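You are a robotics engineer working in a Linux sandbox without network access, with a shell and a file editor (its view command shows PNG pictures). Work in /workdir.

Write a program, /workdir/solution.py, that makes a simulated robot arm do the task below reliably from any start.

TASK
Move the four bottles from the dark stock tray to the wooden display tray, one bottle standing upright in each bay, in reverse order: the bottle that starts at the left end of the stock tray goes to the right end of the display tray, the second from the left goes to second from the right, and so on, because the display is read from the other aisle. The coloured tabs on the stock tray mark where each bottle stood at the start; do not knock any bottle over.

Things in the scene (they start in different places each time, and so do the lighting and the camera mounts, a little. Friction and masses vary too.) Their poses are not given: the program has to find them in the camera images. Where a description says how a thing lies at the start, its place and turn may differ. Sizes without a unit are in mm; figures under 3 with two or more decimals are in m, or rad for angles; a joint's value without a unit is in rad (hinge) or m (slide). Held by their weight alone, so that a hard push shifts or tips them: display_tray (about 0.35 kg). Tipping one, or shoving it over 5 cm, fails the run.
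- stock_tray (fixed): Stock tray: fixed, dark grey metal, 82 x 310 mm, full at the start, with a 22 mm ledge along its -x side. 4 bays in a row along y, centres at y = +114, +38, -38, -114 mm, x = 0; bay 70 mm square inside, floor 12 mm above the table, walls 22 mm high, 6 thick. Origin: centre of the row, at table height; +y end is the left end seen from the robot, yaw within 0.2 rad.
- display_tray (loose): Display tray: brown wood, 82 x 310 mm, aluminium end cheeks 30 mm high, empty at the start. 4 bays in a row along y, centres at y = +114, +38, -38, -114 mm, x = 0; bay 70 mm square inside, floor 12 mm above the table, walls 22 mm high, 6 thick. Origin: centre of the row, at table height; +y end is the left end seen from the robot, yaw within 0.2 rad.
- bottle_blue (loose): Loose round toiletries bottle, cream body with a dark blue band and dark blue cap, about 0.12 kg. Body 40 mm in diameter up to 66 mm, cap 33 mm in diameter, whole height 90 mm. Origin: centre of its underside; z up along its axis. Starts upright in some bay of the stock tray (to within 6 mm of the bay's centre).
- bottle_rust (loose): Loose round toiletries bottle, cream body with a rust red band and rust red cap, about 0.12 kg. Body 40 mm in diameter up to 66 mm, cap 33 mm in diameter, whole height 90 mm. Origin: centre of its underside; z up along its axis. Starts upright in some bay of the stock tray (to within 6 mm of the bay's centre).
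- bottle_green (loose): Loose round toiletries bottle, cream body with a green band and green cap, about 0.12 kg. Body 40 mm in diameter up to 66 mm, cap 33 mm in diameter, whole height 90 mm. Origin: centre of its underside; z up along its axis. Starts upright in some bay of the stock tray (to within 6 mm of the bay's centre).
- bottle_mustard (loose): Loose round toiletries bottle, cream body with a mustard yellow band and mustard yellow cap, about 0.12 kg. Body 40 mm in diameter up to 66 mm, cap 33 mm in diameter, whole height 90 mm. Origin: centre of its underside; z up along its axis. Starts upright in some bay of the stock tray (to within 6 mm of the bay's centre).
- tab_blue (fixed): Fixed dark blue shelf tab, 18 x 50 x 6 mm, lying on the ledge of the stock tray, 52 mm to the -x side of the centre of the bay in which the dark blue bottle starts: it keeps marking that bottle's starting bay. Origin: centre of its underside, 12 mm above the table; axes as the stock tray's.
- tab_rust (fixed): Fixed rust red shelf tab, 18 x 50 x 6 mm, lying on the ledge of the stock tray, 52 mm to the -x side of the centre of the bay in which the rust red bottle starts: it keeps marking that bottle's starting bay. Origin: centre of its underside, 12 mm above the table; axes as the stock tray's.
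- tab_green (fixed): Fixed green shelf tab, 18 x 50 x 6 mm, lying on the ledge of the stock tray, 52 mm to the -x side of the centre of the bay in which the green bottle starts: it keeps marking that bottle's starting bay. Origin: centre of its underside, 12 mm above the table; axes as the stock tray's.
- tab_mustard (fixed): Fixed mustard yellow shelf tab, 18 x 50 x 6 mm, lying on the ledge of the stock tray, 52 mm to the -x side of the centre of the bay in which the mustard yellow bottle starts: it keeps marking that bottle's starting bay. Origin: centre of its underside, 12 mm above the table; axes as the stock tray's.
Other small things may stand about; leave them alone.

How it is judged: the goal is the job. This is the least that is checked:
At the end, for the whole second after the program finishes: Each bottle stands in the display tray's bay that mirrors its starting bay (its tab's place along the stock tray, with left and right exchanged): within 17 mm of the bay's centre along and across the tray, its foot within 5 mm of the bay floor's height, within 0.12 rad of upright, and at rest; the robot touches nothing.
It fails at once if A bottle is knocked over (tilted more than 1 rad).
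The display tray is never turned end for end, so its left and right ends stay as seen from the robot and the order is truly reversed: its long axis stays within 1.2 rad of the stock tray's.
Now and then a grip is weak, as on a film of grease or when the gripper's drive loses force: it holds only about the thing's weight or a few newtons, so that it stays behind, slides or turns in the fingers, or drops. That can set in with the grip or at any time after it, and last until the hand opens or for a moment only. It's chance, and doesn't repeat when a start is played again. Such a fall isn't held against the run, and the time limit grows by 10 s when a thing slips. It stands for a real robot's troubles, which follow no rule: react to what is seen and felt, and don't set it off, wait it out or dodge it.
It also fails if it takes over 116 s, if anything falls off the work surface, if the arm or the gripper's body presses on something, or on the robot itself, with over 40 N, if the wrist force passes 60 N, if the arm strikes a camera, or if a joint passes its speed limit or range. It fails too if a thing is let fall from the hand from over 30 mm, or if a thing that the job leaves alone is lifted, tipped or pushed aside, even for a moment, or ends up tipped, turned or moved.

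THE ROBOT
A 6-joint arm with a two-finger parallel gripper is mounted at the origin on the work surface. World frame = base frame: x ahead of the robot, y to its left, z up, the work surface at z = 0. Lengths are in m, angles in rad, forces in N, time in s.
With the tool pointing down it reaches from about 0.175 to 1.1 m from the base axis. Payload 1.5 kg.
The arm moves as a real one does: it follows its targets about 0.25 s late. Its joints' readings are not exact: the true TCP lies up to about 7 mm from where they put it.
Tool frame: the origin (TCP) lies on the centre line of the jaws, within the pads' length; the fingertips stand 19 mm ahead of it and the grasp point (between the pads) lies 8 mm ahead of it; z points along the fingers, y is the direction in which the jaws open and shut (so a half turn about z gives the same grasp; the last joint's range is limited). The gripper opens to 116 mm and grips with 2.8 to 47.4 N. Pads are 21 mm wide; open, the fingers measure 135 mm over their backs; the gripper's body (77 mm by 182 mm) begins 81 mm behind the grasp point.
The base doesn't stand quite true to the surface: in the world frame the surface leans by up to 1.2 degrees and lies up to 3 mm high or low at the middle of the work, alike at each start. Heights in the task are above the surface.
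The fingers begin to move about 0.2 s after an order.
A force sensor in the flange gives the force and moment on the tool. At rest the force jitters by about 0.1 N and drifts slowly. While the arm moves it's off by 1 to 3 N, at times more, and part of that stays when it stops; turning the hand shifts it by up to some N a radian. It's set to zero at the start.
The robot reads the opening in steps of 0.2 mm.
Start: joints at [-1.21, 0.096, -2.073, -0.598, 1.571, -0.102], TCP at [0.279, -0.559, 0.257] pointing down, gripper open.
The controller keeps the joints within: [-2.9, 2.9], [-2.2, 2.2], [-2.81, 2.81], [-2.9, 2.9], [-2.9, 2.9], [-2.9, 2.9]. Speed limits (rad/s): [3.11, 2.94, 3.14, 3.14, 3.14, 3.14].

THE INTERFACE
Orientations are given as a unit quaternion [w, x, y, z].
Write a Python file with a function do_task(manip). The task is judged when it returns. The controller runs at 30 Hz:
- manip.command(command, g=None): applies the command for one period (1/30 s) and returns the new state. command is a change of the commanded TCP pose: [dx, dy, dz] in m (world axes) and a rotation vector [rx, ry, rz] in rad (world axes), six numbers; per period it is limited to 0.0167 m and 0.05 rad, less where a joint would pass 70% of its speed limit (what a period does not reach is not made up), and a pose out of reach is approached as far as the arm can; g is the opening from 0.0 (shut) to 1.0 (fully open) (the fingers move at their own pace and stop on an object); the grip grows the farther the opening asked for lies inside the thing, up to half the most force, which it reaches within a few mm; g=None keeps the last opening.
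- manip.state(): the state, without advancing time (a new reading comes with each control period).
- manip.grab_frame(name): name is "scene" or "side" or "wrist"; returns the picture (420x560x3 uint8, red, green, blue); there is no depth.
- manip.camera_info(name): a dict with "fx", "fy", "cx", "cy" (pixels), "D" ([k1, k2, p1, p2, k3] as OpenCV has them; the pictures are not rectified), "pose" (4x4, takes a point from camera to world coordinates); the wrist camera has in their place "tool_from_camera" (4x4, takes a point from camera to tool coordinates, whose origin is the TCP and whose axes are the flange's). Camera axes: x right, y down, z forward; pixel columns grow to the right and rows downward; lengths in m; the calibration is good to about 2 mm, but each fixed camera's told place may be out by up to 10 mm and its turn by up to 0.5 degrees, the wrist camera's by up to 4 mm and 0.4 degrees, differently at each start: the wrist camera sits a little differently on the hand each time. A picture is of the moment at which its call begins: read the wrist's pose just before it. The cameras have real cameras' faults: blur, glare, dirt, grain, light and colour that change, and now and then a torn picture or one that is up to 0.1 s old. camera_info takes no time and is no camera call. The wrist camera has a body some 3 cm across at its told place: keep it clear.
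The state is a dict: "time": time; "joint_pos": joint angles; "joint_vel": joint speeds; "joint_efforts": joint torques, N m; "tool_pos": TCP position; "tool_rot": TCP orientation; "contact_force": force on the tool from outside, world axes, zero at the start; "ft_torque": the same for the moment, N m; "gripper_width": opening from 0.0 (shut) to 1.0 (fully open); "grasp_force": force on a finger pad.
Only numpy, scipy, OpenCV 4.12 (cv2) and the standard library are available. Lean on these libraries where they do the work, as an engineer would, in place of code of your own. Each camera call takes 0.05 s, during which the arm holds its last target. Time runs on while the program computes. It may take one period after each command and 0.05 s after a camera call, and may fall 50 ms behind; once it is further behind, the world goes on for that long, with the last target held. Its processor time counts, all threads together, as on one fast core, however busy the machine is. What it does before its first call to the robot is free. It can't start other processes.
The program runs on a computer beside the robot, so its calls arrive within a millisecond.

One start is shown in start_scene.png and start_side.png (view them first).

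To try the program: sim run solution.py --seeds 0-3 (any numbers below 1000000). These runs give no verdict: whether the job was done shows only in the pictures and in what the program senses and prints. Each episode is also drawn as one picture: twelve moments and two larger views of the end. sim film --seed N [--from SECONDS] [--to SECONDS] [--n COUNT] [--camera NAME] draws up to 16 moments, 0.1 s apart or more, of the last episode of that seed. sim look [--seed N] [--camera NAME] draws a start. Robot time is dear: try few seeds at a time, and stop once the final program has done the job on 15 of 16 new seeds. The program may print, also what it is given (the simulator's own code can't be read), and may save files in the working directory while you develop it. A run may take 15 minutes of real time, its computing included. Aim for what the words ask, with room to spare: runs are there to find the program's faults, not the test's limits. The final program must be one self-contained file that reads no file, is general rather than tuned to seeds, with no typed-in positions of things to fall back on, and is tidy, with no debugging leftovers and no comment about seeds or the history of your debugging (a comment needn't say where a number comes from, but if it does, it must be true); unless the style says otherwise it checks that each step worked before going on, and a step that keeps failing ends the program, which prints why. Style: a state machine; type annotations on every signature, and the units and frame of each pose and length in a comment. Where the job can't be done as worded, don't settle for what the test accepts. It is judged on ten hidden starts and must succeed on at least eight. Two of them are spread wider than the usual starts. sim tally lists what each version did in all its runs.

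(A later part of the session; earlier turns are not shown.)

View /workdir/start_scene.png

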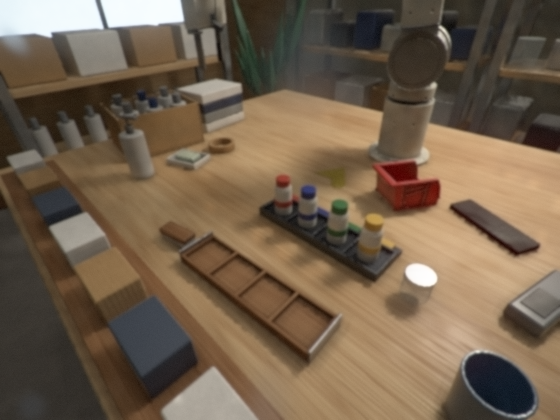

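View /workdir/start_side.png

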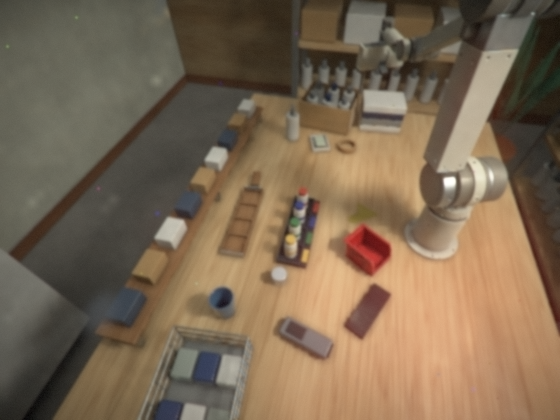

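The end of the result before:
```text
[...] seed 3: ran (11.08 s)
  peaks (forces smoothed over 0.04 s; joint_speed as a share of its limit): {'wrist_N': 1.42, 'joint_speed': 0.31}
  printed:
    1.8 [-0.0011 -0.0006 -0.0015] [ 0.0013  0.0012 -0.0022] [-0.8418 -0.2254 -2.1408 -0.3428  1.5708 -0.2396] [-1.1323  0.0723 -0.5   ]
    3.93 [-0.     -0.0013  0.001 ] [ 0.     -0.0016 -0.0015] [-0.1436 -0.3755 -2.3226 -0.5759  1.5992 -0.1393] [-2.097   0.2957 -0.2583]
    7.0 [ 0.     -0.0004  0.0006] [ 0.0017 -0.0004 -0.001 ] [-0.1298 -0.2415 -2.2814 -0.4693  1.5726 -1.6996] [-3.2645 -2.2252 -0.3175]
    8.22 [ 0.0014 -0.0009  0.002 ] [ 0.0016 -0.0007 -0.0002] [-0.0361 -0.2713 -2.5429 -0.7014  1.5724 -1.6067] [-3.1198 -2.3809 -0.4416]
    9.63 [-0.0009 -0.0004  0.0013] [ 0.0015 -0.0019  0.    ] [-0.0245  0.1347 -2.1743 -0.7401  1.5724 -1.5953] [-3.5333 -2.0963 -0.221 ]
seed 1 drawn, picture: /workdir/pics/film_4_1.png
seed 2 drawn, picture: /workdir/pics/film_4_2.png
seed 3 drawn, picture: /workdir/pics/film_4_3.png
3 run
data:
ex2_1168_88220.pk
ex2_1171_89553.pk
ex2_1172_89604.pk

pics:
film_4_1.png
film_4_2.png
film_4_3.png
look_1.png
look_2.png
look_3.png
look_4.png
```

```bash
cd /workdir; cat > dev/show.py <<'E'
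import pickle,glob,cv2,numpy as np
rows=[]
for i,f in enumerate(sorted(glob.glob('data/ex2*'))):
    info,shots,log=pickle.load(open(f,'rb'))
    print(info['wrist']['tool_from_camera'][:3,3],info['wrist']['D'])
    im=[s[2] for s in shots]
    cv2.imwrite(f'pics/m{i}.png',np.vstack([np.hstack([im[2],im[4],im[7]]),np.hstack([im[5],im[6],im[8]])])[...,::-1])
E
python3 dev/show.py
```

View /workdir/pics/m0.png

View /workdir/pics/m1.png

View /workdir/pics/m2.png

View /workdir/pics/film_4_2.png

```text
[ 0.07339677 -0.01832828 -0.160679  ] [-0.05157  0.06     0.       0.       0.     ]
[ 0.07340147 -0.01832354 -0.16067637] [-0.05157  0.06     0.       0.       0.     ]
[ 0.07339808 -0.01832796 -0.16068015] [-0.05157  0.06     0.       0.       0.     ]
```

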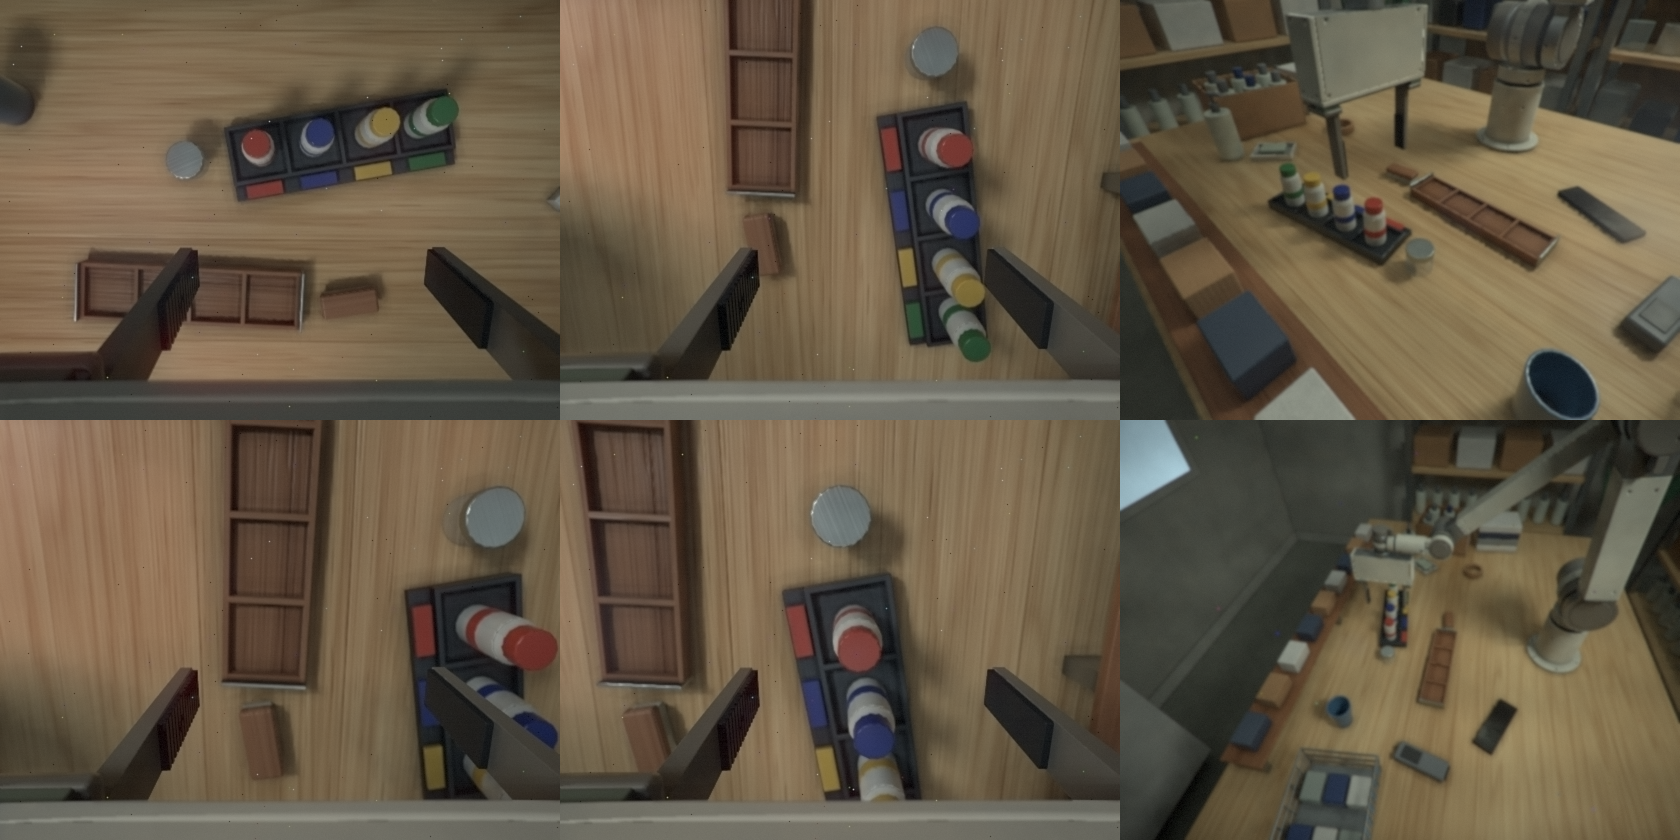

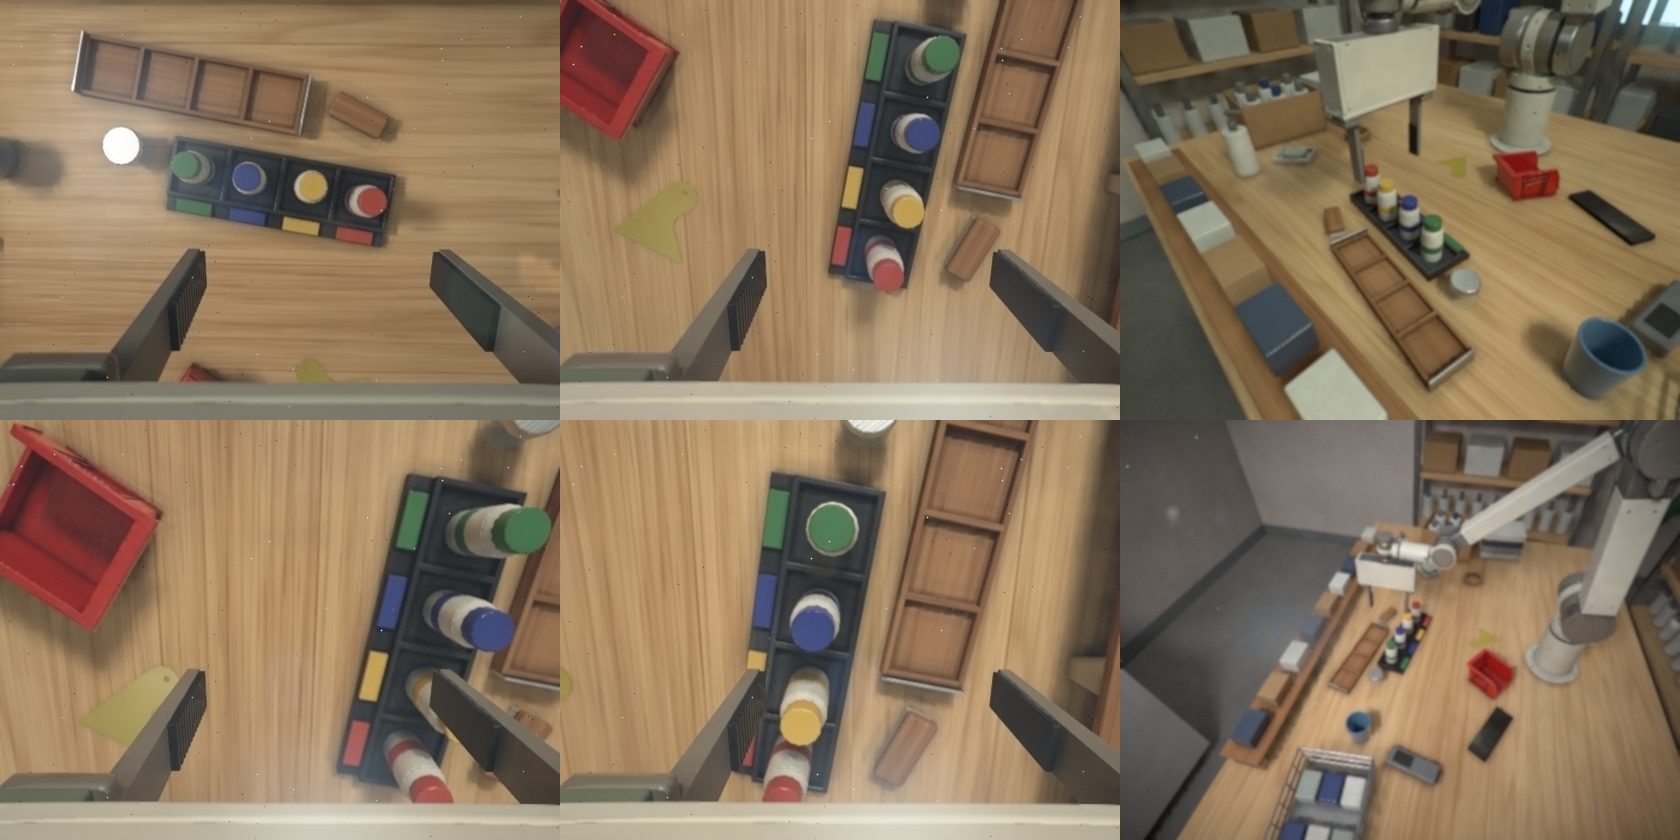

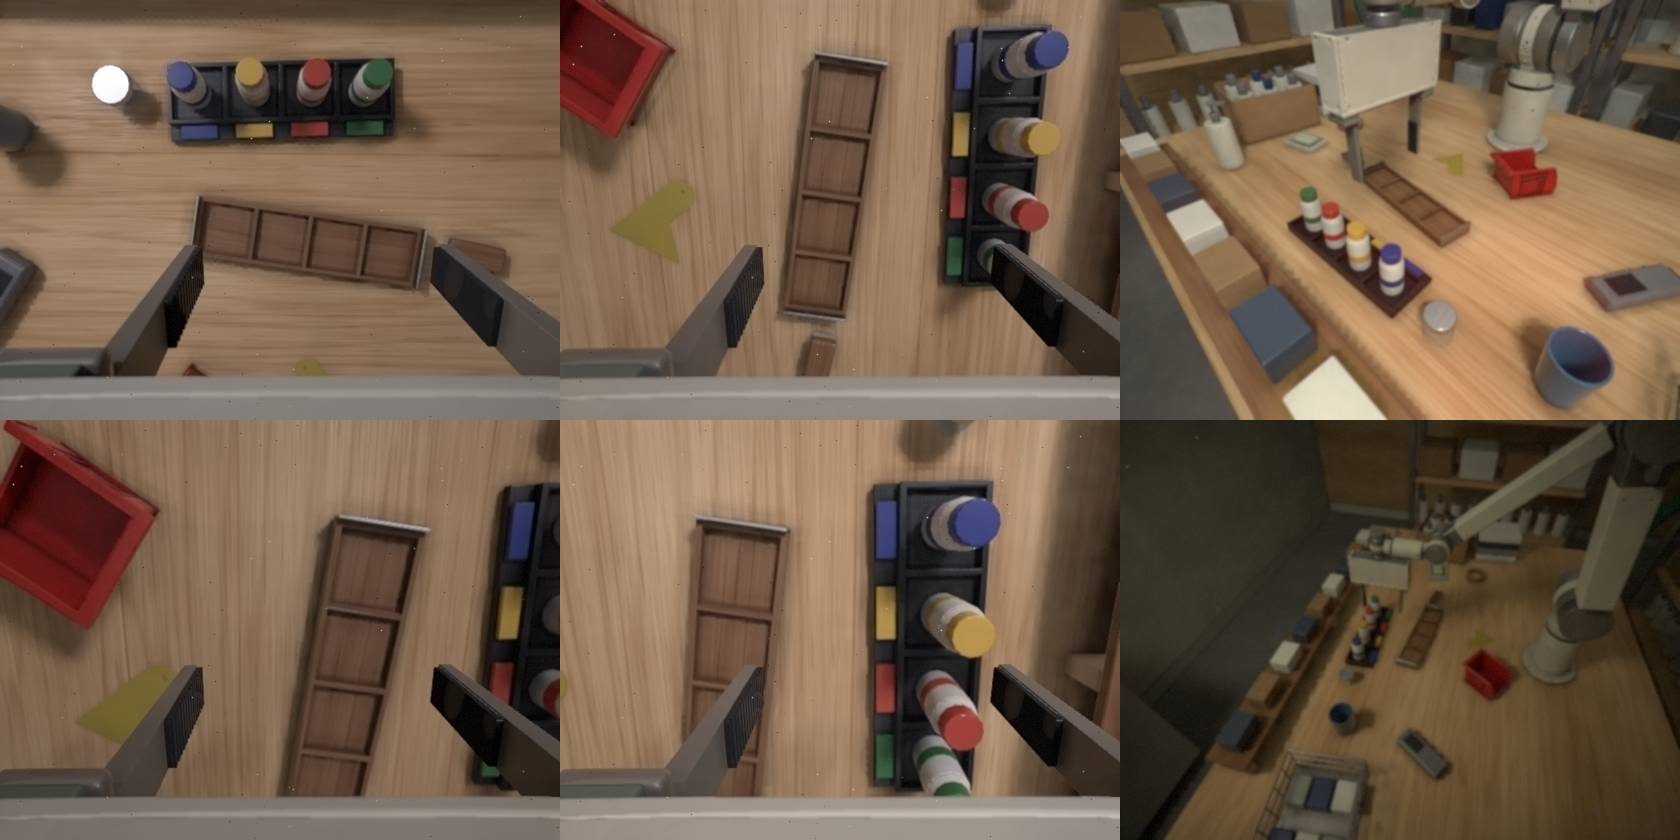

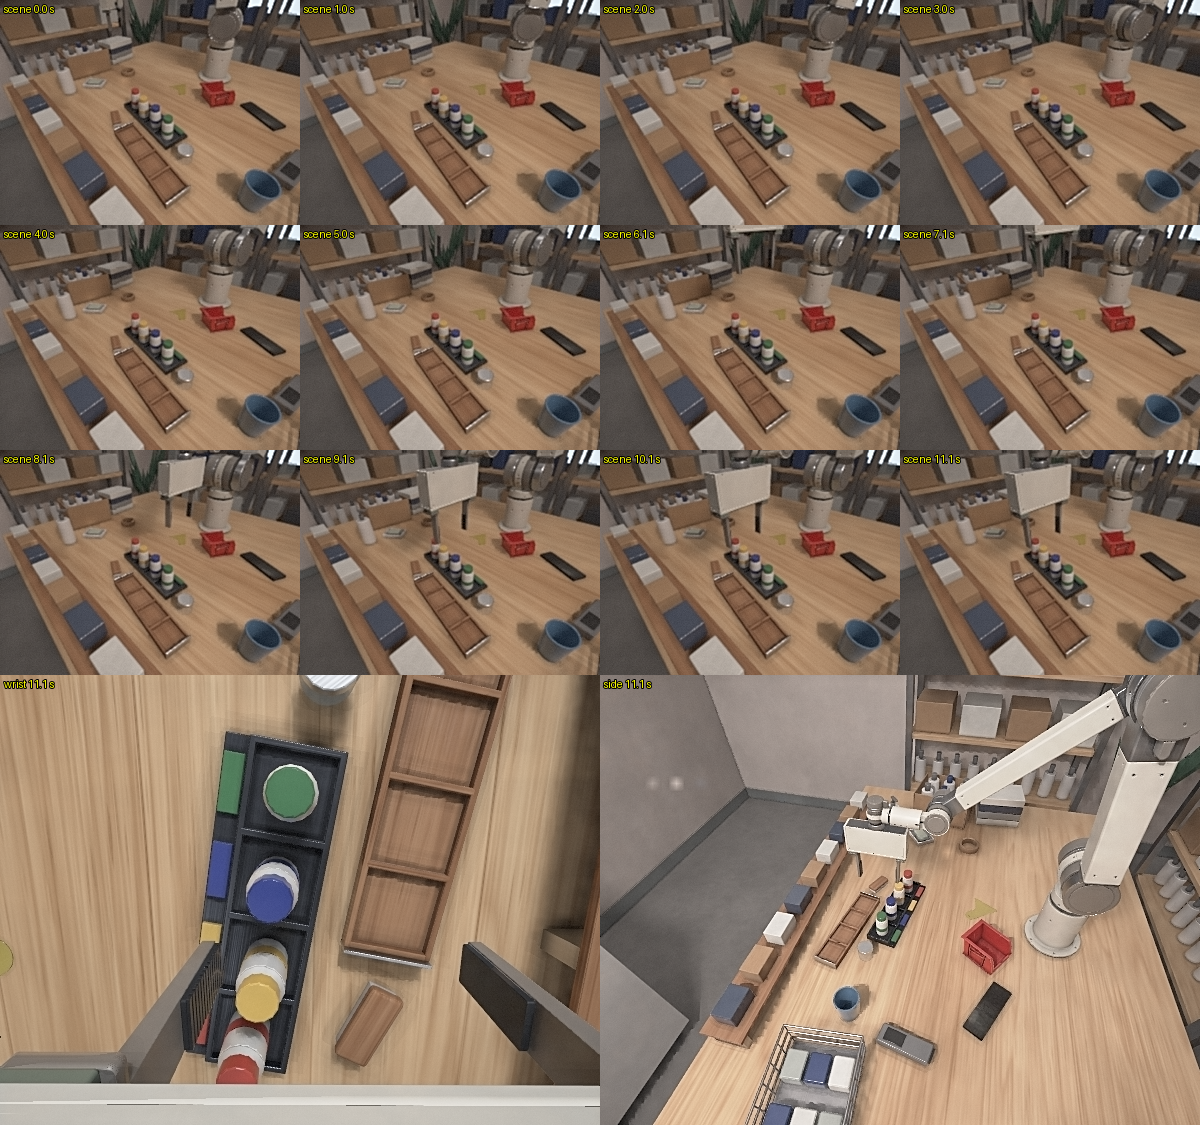

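```bash
cd /workdir; cat > dev/a1.py <<'E'
import pickle,glob,cv2,numpy as np
from scipy.spatial.transform import Rotation as R
np.set_printoptions(precision=4,suppress=True,linewidth=150)
out=[];o2=[]
for i,f in enumerate(sorted(glob.glob('data/ex2*'))):
    info,shots,log=pickle.load(open(f,'rb'))
    w=info['wrist'];K=np.array([[w['fx'],0,w['cx']],[0,w['fy'],w['cy']],[0,0,1]])
    def proj(P,T):
        Ti=np.linalg.inv(T); return cv2.projectPoints(np.array(P,float),cv2.Rodrigues(Ti[:3,:3])[0],Ti[:3,3],K,w['D'])[0][:,0]
    im=cv2.resize(shots[2][2],None,fx=3,fy=3,interpolation=cv2.INTER_CUBIC)
    im=(255*(im/255)**0.6).astype(np.uint8)
    P=[(x,s*y,z) for x in(-.0105,.0105) for y in(.058,.0675) for s in(-1,1) for z in(.019,-.018)]
    for p in proj(P,w['tool_from_camera']): cv2.circle(im,tuple(((p+.5)*3-.5).round().astype(int)),2,(255,0,0),-1)
    out.append(im[700:1180])
    a=cv2.GaussianBlur(shots[4][2].astype(np.float32),(0,0),1)+4; L=np.log(a); L-=np.median(L.reshape(-1,3),0)
    g=lambda v:np.clip(128+v,0,255).astype(np.uint8)
    o2.append(np.hstack([g((L[...,0]-L[...,1])*400),g((L[...,1]-L[...,2])*300),g(L.mean(2)*120)]))
cv2.imwrite('pics/a.png',np.vstack(out)[...,::-1]);cv2.imwrite('pics/b.png',np.vstack(o2))
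p=np.array([s['tool_pos'] for s in log]);t=np.array([s['time'] for s in log]);F=np.array([s['contact_force'] for s in log])
for k in range(len(log)-75,len(log),2):print(round(t[k],2),p[k],F[k])
E
python3 dev/a1.py
```

View /workdir/pics/a.png

View /workdir/pics/b.png

```text
7.12 [ 0.5001 -0.0004  0.3007] [-3.3676 -2.0586 -0.346 ]
7.18 [ 0.5001 -0.0003  0.3007] [-3.3061 -2.1676 -0.466 ]
7.25 [0.4999 0.0005 0.3005] [-2.5226 -2.6226  0.5489]
7.32 [0.4981 0.0027 0.2968] [-2.5482 -2.7495  0.8288]
7.38 [0.492  0.0069 0.2878] [-2.4186 -2.5768  0.4151]
7.45 [0.4824 0.0128 0.2752] [-2.6773 -2.0934  0.5393]
7.52 [0.4713 0.0198 0.261 ] [-1.8046 -2.1419 -1.1049]
7.58 [0.4596 0.0272 0.2462] [-2.8476 -2.4363 -0.5754]
7.65 [0.4482 0.0341 0.2321] [-3.6092 -2.437  -0.2661]
7.72 [0.4384 0.0397 0.2203] [-3.7221 -2.6875 -0.9086]
7.78 [0.4313 0.0436 0.2121] [-3.9621 -2.6271 -0.8118]
7.85 [0.4273 0.046  0.2075] [-3.4484 -2.7757 -0.3525]
7.92 [0.4251 0.0474 0.2052] [-3.3515 -2.3488 -0.1539]
7.98 [0.4239 0.0481 0.2041] [-3.3004 -2.2148 -0.2094]
8.05 [0.423  0.0486 0.2033] [-2.8599 -2.4206  0.0041]
8.12 [0.4222 0.0488 0.2027] [-2.8876 -2.7394 -0.0171]
8.18 [0.4216 0.049  0.2022] [-2.8948 -2.827  -0.2322]
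8.3 [0.4209 0.0492 0.2015] [-3.0215 -2.2508 -0.0059]
8.37 [0.4208 0.0493 0.2014] [-3.1458 -2.5851 -0.3697]
8.43 [0.4211 0.0494 0.2016] [-3.0343 -2.5321  0.3964]
8.5 [0.4221 0.0496 0.2003] [-4.1392 -2.3837 -0.2107]
8.57 [0.4272 0.0497 0.1991] [-3.9063 -1.9725 -0.8922]
8.63 [0.438  0.0497 0.1992] [-4.4142 -1.8346 -0.4959]
8.7 [0.4529 0.0497 0.1998] [-3.961  -1.9563 -0.281 ]
8.77 [0.4707 0.0496 0.2004] [-4.3388 -1.5365 -0.3962]
8.83 [0.4904 0.0496 0.2007] [-4.4226 -1.5975  0.1796]
8.9 [0.511  0.0496 0.2009] [-3.0134 -2.9181 -0.9512]
8.97 [0.5314 0.0495 0.2008] [-1.7625 -2.4987 -1.1276]
9.03 [0.5503 0.0495 0.2007] [-1.9873 -1.1422 -0.8022]
9.1 [0.5663 0.0494 0.2007] [-1.4097 -1.8682 -0.4174]
9.17 [0.5783 0.0494 0.2005] [-2.0876 -1.9448  0.2754]
9.23 [0.5861 0.0494 0.2004] [-2.7705 -1.9768 -0.6237]
9.3 [0.5912 0.0495 0.2005] [-3.3376 -2.2518  0.0985]
9.37 [0.5945 0.0495 0.201 ] [-3.6745 -2.0509 -0.4808]
9.43 [0.5966 0.0496 0.2014] [-3.5769 -2.0494 -0.299 ]
9.5 [0.5977 0.0496 0.2014] [-3.2108 -2.5656  0.0297]
9.57 [0.5985 0.0496 0.2014] [-3.2365 -2.425   0.1096]
9.63 [0.5991 0.0496 0.2013] [-3.5333 -2.0963 -0.221 ]
```

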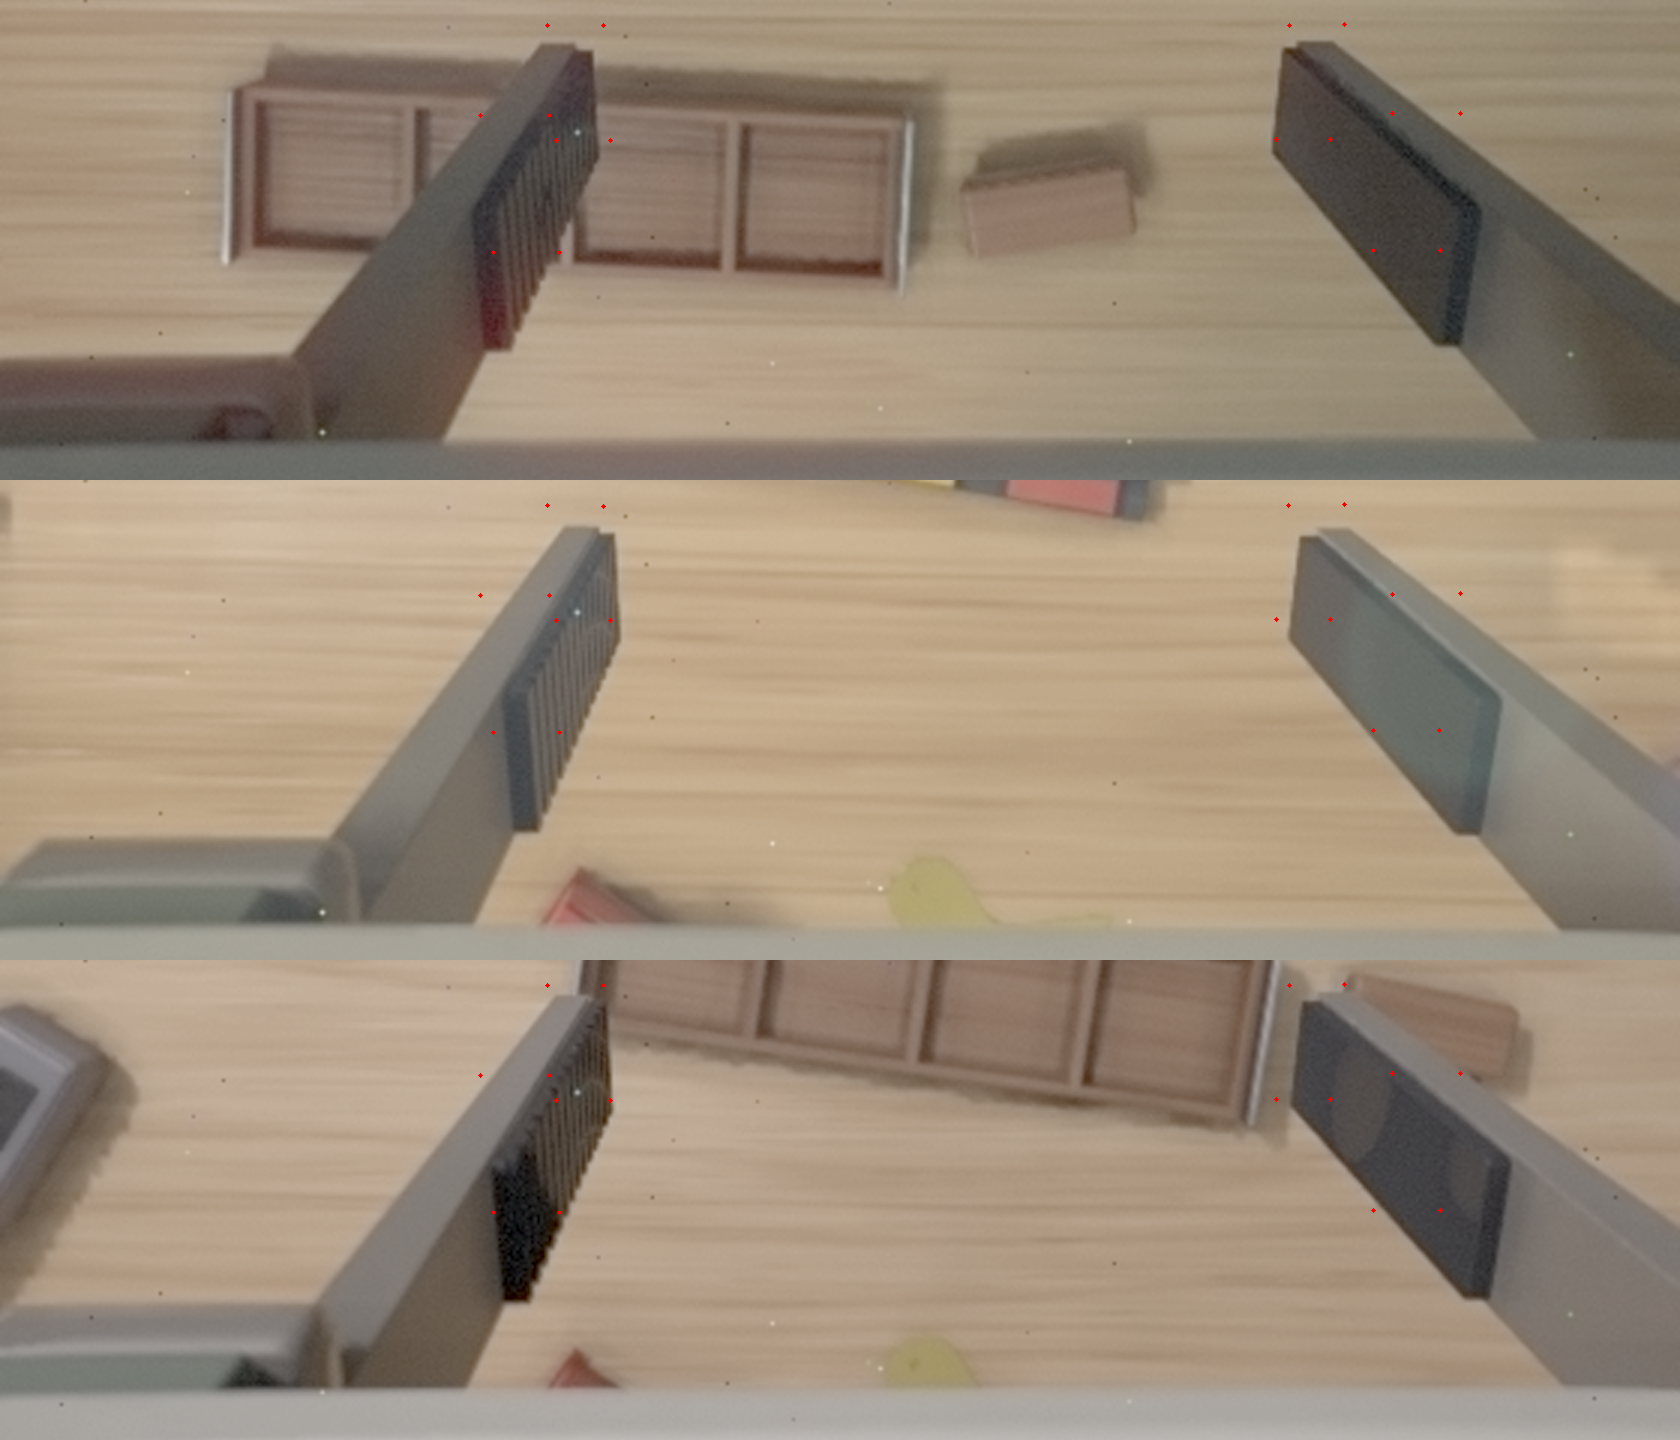

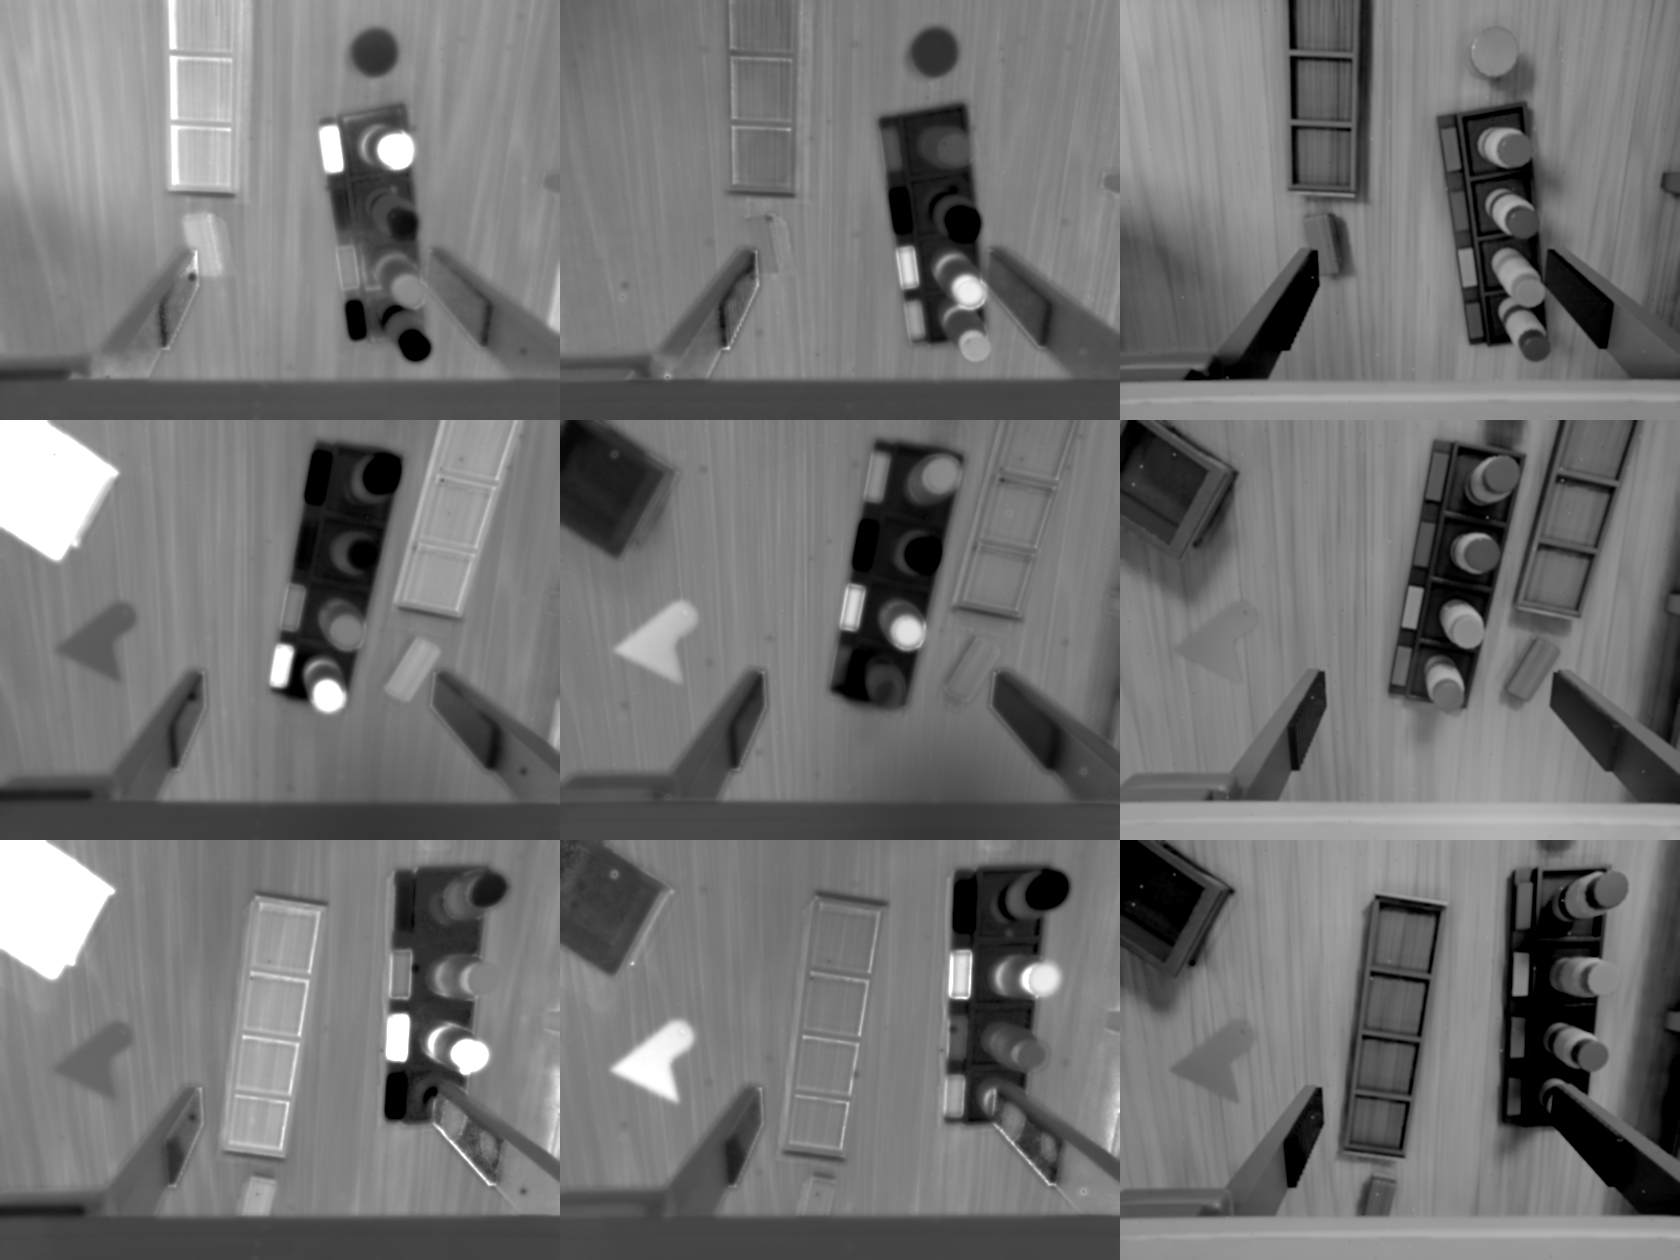

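```bash
cd /workdir; cat > dev/a2.py <<'E'
import pickle,glob,cv2,numpy as np
from scipy.spatial.transform import Rotation as R
from scipy.optimize import least_squares
np.set_printoptions(precision=4,suppress=True,linewidth=150)
D=[pickle.load(open(f,'rb')) for f in sorted(glob.glob('data/ex2*'))]
w=D[0][0]['wrist'];K=np.array([[w['fx'],0,w['cx']],[0,w['fy'],w['cy']],[0,0,1]])
def proj(P,T,K=K,Dd=w['D']):
    Ti=np.linalg.inv(T); return cv2.projectPoints(np.array(P,float),cv2.Rodrigues(Ti[:3,:3])[0],Ti[:3,3],K,Dd)[0][:,0]
# pad corners read from the enlarged picture: L tip near, L tip far, L base far, R tip near, R tip far, R base far, R base near, L finger outer tip, R finger outer tip
obs=np.array([[(593,51),(599,158),(510,349),(1283,49),(1273,153),(1441,343),(1461,205),(541,45),(1333,42)],
[(614,535-480),(620,640-480),(539,829-480),(1299,537-480),(1289,640-480),(1459,832-480),(1483,697-480),(565,528-480),(1350,530-480)],
[(606,1002-960),(613,1110-960),(529,1300-960),(1302,1003-960),(1293,1106-960),(1466,1297-960),(1490,1158-960),(556,996-960),(1352,994-960)]],float)
obs[...,1]+=700; obs=(obs+.5)/3-.5
def res(p):
    hw,zt,zb,hw2,yo=p[:5]; r=[]
    P=[(hw,-.058,zt),(-hw,-.058,zt),(-hw,-.058,zb),(hw,.058,zt),(-hw,.058,zt),(-hw,.058,zb),(hw,.058,zb),(hw2,-yo,.019),(hw2,yo,.019)]
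    for i in range(3):
        d=p[5+6*i:11+6*i];T=w['tool_from_camera'].copy();T[:3,3]+=d[:3];T[:3,:3]=R.from_rotvec(d[3:]).as_matrix()@T[:3,:3]
        r+=list((proj(P,T)-obs[i]).ravel())+list(d[:3]/.004)+list(d[3:]/.008)
    return r+[(zt-.0185)/.001]
s=least_squares(res,np.r_[.0105,.019,-.03,.0105,.0675,np.zeros(18)],x_scale=1e-3);print(s.x[:5]);print(s.x[5:].reshape(3,6));print(np.std(s.fun))
def pose(s):
    q=s['tool_rot'];T=np.eye(4);T[:3,:3]=R.from_quat([*q[1:],q[0]]).as_matrix();T[:3,3]=s['tool_pos'];return T@w['tool_from_camera']
def tri(sh,pts):
    r=least_squares(lambda X:np.concatenate([proj([X],pose(sh[i][1]))[0]-p for i,p in pts]),[.5,0,0]);return r.x,np.abs(r.fun).max()
sh=D[0][1]
print('jar',tri(sh,[(2,(184,159)),(4,(373,51)),(5,(494,97)),(6,(280,96))]))
print('redcap',tri(sh,[(2,(256,143)),(4,(397,150)),(5,(536,229)),(6,(299,230))]))
print('redtab',tri(sh,[(2,(264,189)),(4,(331,149)),(5,(423,210)),(6,(239,210))]))
print('divider',tri(sh,[(2,(244,297)),(4,(202,123)),(5,(267,181)),(6,(72,181))]))
print('brush',tri(sh,[(2,(349,304)),(4,(203,245)),(5,(262,322))]))
def trif(info,ps,pss):
    def f(X):
        o=[]
        for n,p in(('scene',ps),('side',pss)):
            c=info[n];o+=list(proj([X],c['pose'],np.array([[c['fx'],0,c['cx']],[0,c['fy'],c['cy']],[0,0,1]]),c['D'])[0]-p)
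        return o
    r=least_squares(f,[.7,0,.1]);return r.x,np.abs(r.fun).max()
im=[cv2.resize(x,None,fx=2,fy=2,interpolation=cv2.INTER_CUBIC) for x in (D[1][1][0][2],D[1][1][1][2],D[0][1][5][2],D[2][1][6][2])]
cv2.imwrite('pics/a.png',np.vstack([np.hstack(im[:2]),np.hstack(im[2:])])[...,::-1])
print('box top', trif(D[1][0],(85,221),(171,229)))
E
python3 dev/a2.py
```

View /workdir/pics/a.png

```text
[ 0.0095  0.0181 -0.0368  0.0103  0.0666]
[[ 0.0012  0.0007  0.0017 -0.0049  0.0069  0.0015]
 [ 0.0027 -0.0025  0.0006 -0.0008  0.0054 -0.0047]
 [-0.0002 -0.0018  0.0027 -0.0029  0.0046 -0.0003]]
0.3588484563064578
jar (array([0.581 , 0.1369, 0.0427]), np.float64(3.059758634005618))
redcap (array([0.5949, 0.0401, 0.0987]), np.float64(2.932379171574155))
redtab (array([0.5422, 0.0338, 0.0159]), np.float64(2.9116221248404486))
divider (array([0.3934, 0.0637, 0.028 ]), np.float64(1.3086827496535136))
brush (array([ 0.3864, -0.0804,  0.0273]), np.float64(1.8757603878451334))
box top (array([0.8835, 0.2201, 0.3202]), np.float64(53.34393391316513))
```

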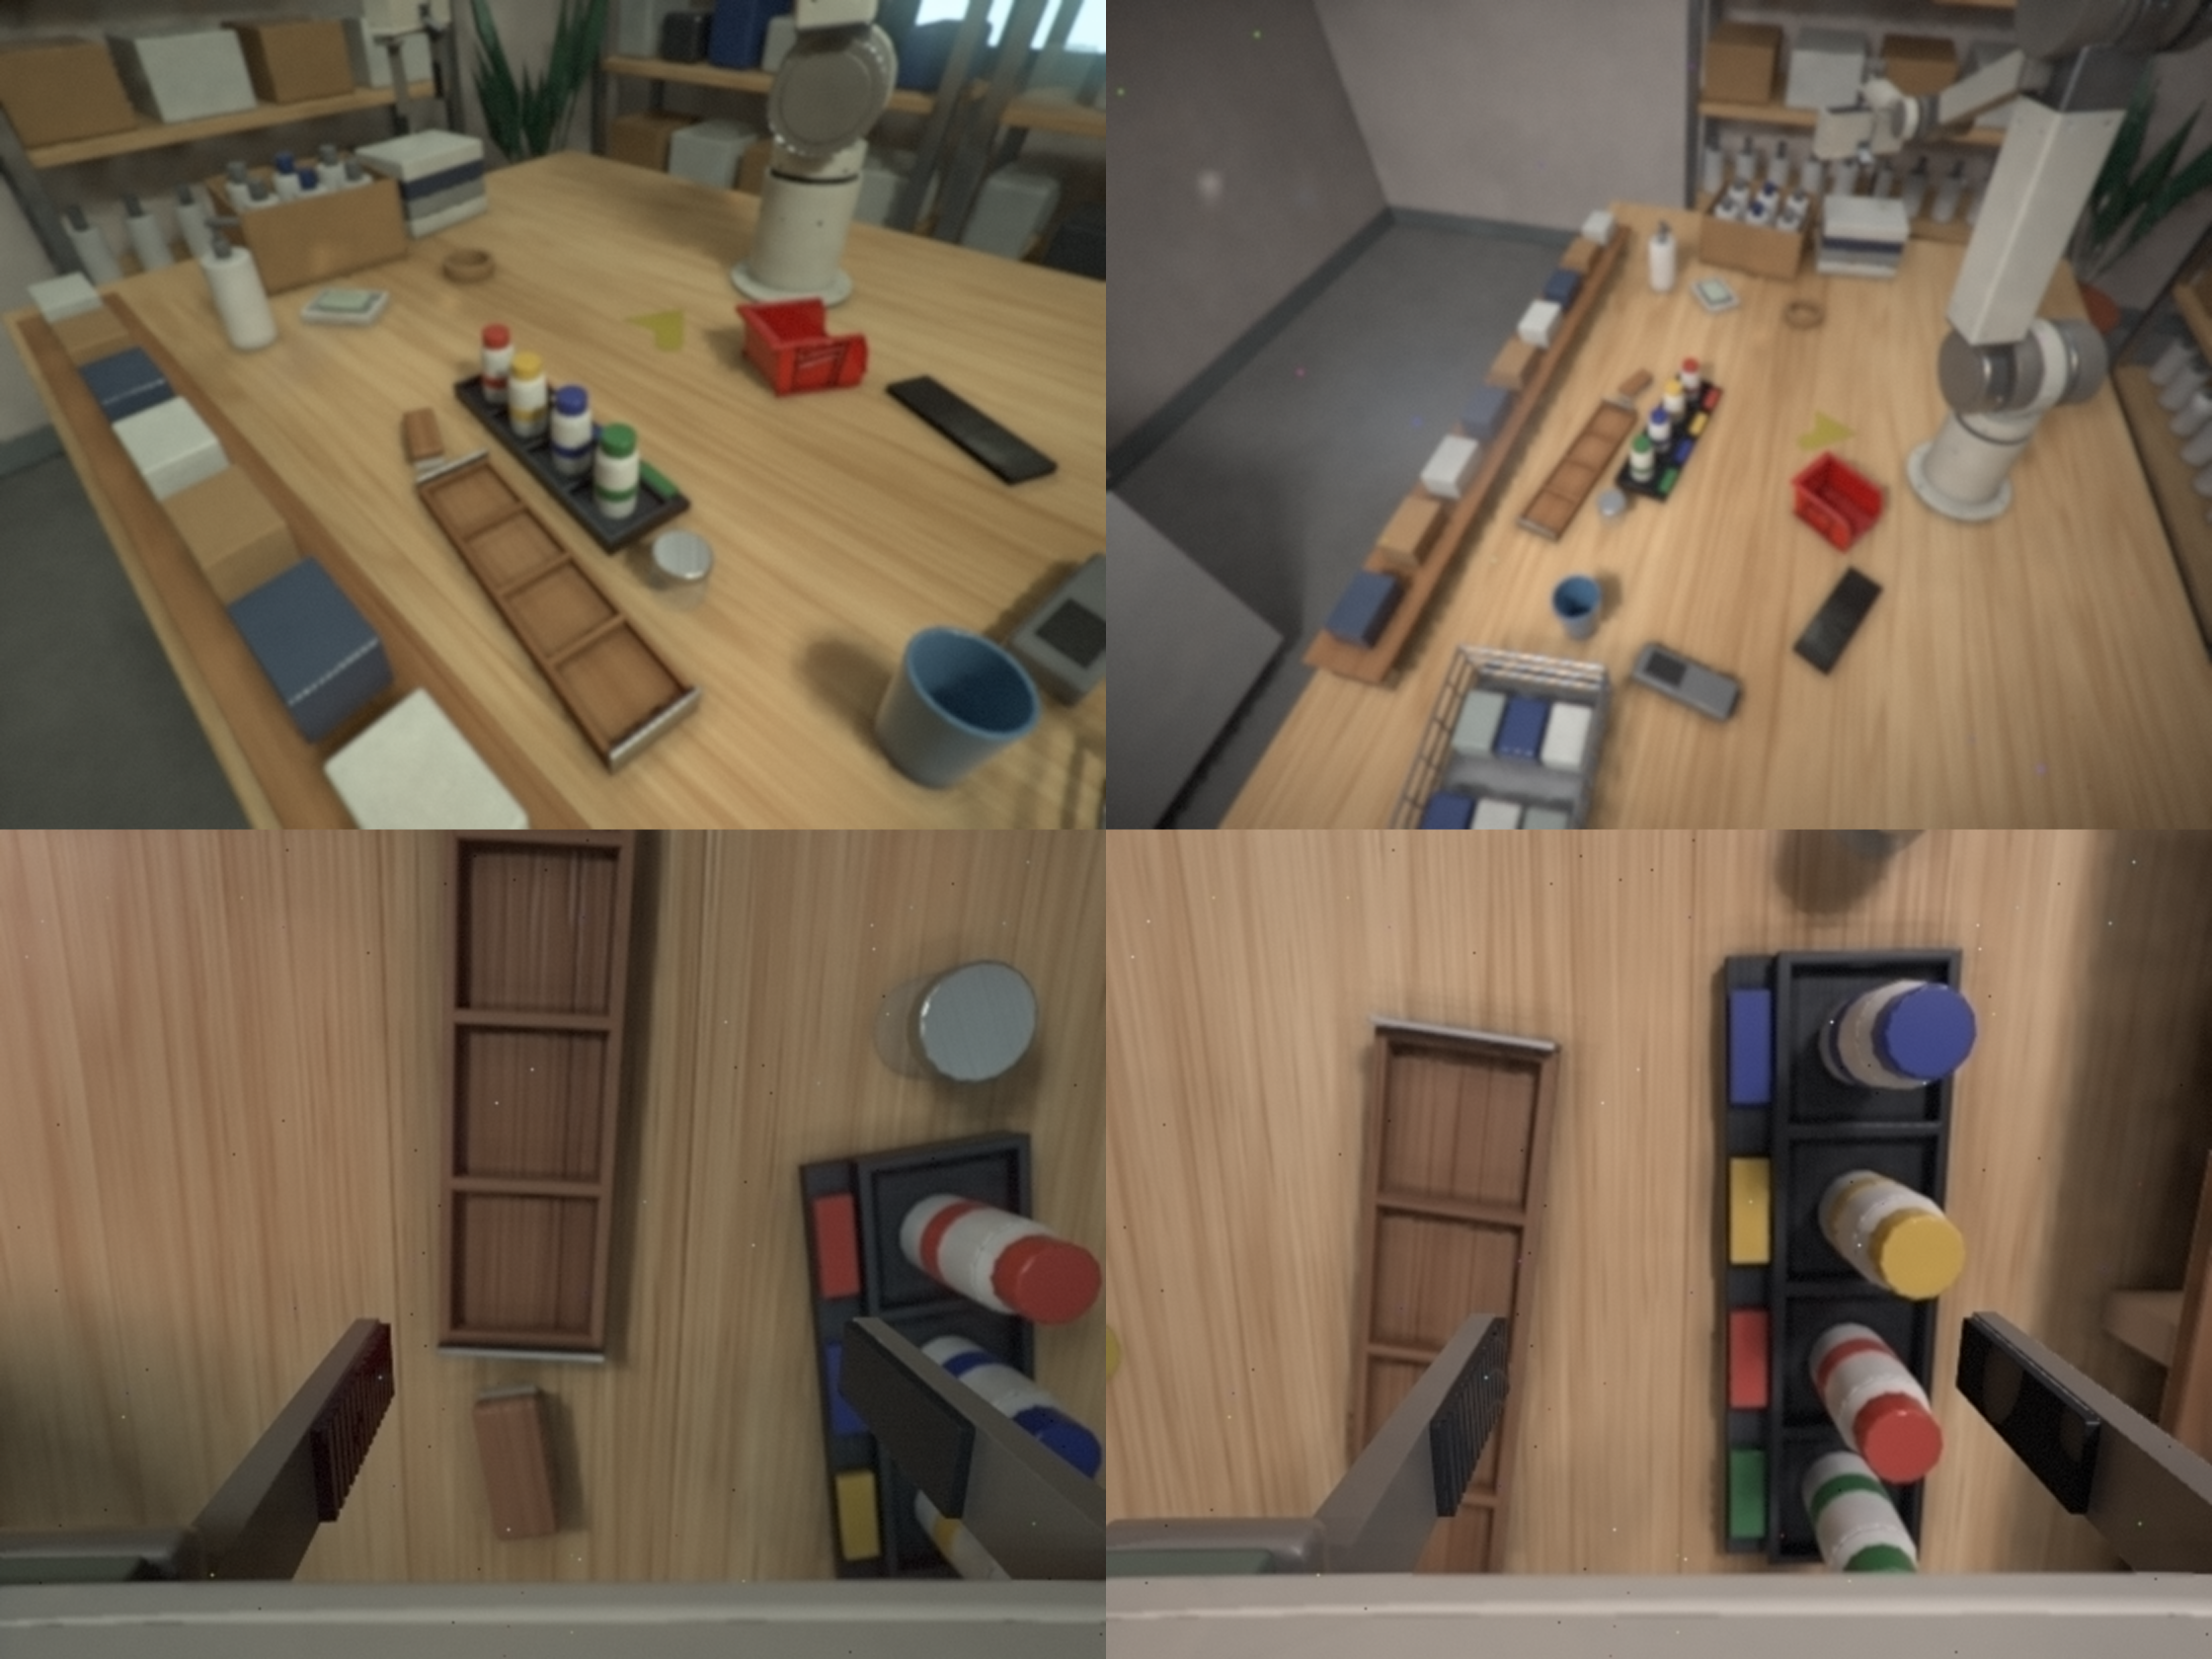

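```bash
cd /workdir; cat > dev/a3.py <<'E'
exec(open('dev/a2.py').read().split("# pad corners")[0])
def trif(info,ps,pss):
    def f(X):
        o=[]
        for n,p in(('scene',ps),('side',pss)):
            c=info[n];o+=list(proj([X],c['pose'],np.array([[c['fx'],0,c['cx']],[0,c['fy'],c['cy']],[0,0,1]]),c['D'])[0]-p)
        return o
    r=least_squares(f,[.7,0,.1]);return r.x,np.abs(r.fun).max()
k=2240/2212/2
for n,a,b in [('white top',(165,440),(1538,318)),('blue top',(305,620),(1487,405)),('white2',(425,770),(1450,458))]:
    print(n,trif(D[1][0],np.array(a)*k,(np.array(b)-[1106,0])*k))
# UR-like kinematics
log=D[0][2][::4]
def fk(q,p):
    d1,a2,a3,d4,d5,d6=p
    Z=R.from_euler('z',q[0]);Y=lambda a:R.from_euler('y',a)
    r2=Z*Y(q[1]);r3=r2*Y(-q[2]);r4=r3*Y(q[3])
    return np.array([0,0,d1])+r2.apply([0,0,a2])+r3.apply([0,0,a3])+Z.apply([0,d4,0])+r4.apply([0,0,d5])
def res(p): return np.concatenate([fk(s['joint_pos'],p)+R.from_quat(np.roll(s['tool_rot'],-1)).apply([0,0,p[5]])-s['tool_pos'] for s in log])
r=least_squares(res,[.2,.5,.5,.1,.1,.3]);print(r.x,np.abs(r.fun).max())
# colours
def feats(im):
    L=np.log(cv2.GaussianBlur(im.astype(np.float32),(0,0),.8)+4);F=np.dstack([L[...,0]-L[...,1],L[...,1]-L[...,2],L.mean(2)])
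    S=F[:340:4,::4].reshape(-1,3);S=S[(S[:,0]>.03)&(S[:,0]<.4)&(S[:,1]>.1)&(S[:,1]<.6)];S=S[S[:,2]>=np.median(S[:,2])];ref=np.median(S,0);print('ref',ref);return F-ref
for d,i,pts in [(0,6,dict(red=(299,230),blue=(314,315),ytab=(265,360),cream=(297,195),cream2=(308,272),stock=(290,182),disp=(75,225),dwall=(72,181),jar=(280,96),band=(296,204))),
 (1,6,dict(green=(272,107),blue=(254,207),yel=(241,302),red=(220,378),cream=(256,180),cream2=(248,272),stock=(270,150),disp=(365,225),rtab=(190,335))),
 (1,2,dict(green=(186,164),blue=(247,179),yel=(310,186),red=(369,201),stock=(175,190),disp=(110,70),stick=(312,370))),
 (2,6,dict(blue=(418,102),yel=(411,213),red=(401,308),green=(390,372),cream=(385,290),cream2=(383,195),stock=(360,135),disp=(180,160)))]:
    F=feats(D[d][1][i][2])
    for n,(x,y) in pts.items(): print('  ',n,F[y,x].round(2))
E
python3 dev/a3.py
```

```text
white top (array([ 0.869 , -0.09  ,  0.1334]), np.float64(1.5302116514451143))
blue top (array([0.8647, 0.1528, 0.1375]), np.float64(1.0830356910034595))
white2 (array([0.8627, 0.2735, 0.1478]), np.float64(3.8190865450564786))
[0.287  0.4728 0.4937 0.0639 0.1685 0.2223] 4.6548598309215095e-11
ref [0.1579 0.2626 4.7247]
   red [ 0.42 -0.21 -0.27]
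   blue [-0.29 -0.8  -0.55]
   ytab [-0.    0.32 -0.08]
   cream [-0.12 -0.21 -0.01]
   cream2 [-0.2  -0.41 -0.25]
   stock [-0.21 -0.31 -0.85]
   disp [ 0.08 -0.08 -0.3 ]
   dwall [ 0.04 -0.11 -0.26]
   jar [-0.24 -0.26  0.06]
   band [-0.07 -0.22  0.13]
ref [0.1983 0.3125 5.0037]
   green [-0.6   0.04 -0.4 ]
   blue [-0.33 -0.8  -0.47]
   yel [-0.01  0.27  0.02]
   red [ 0.37 -0.24 -0.29]
   cream [-0.18 -0.23  0.28]
   cream2 [-0.18 -0.22  0.28]
   stock [-0.2  -0.28 -0.81]
   disp [ 0.07 -0.   -0.18]
   rtab [ 0.32 -0.25 -0.39]
ref [0.1813 0.2829 4.9211]
   green [-0.45 -0.1  -0.17]
   blue [-0.32 -0.68 -0.37]
   yel [ 0.01  0.34 -0.04]
   red [ 0.56 -0.16 -0.4 ]
   stock [-0.27 -0.35 -0.49]
   disp [ 0.01 -0.15 -0.12]
   stick [-0.06  0.31 -0.22]
ref [0.2002 0.2321 4.9655]
   blue [-0.29 -0.78 -0.47]
   yel [ 0.01  0.4  -0.08]
   red [ 0.64 -0.12 -0.47]
   green [-0.63  0.19 -0.87]
   cream [ 0.24 -0.15 -0.59]
   cream2 [-0.12 -0.18 -0.18]
   stock [-0.21 -0.32 -1.65]
   disp [ 0.09 -0.01 -0.43]
```

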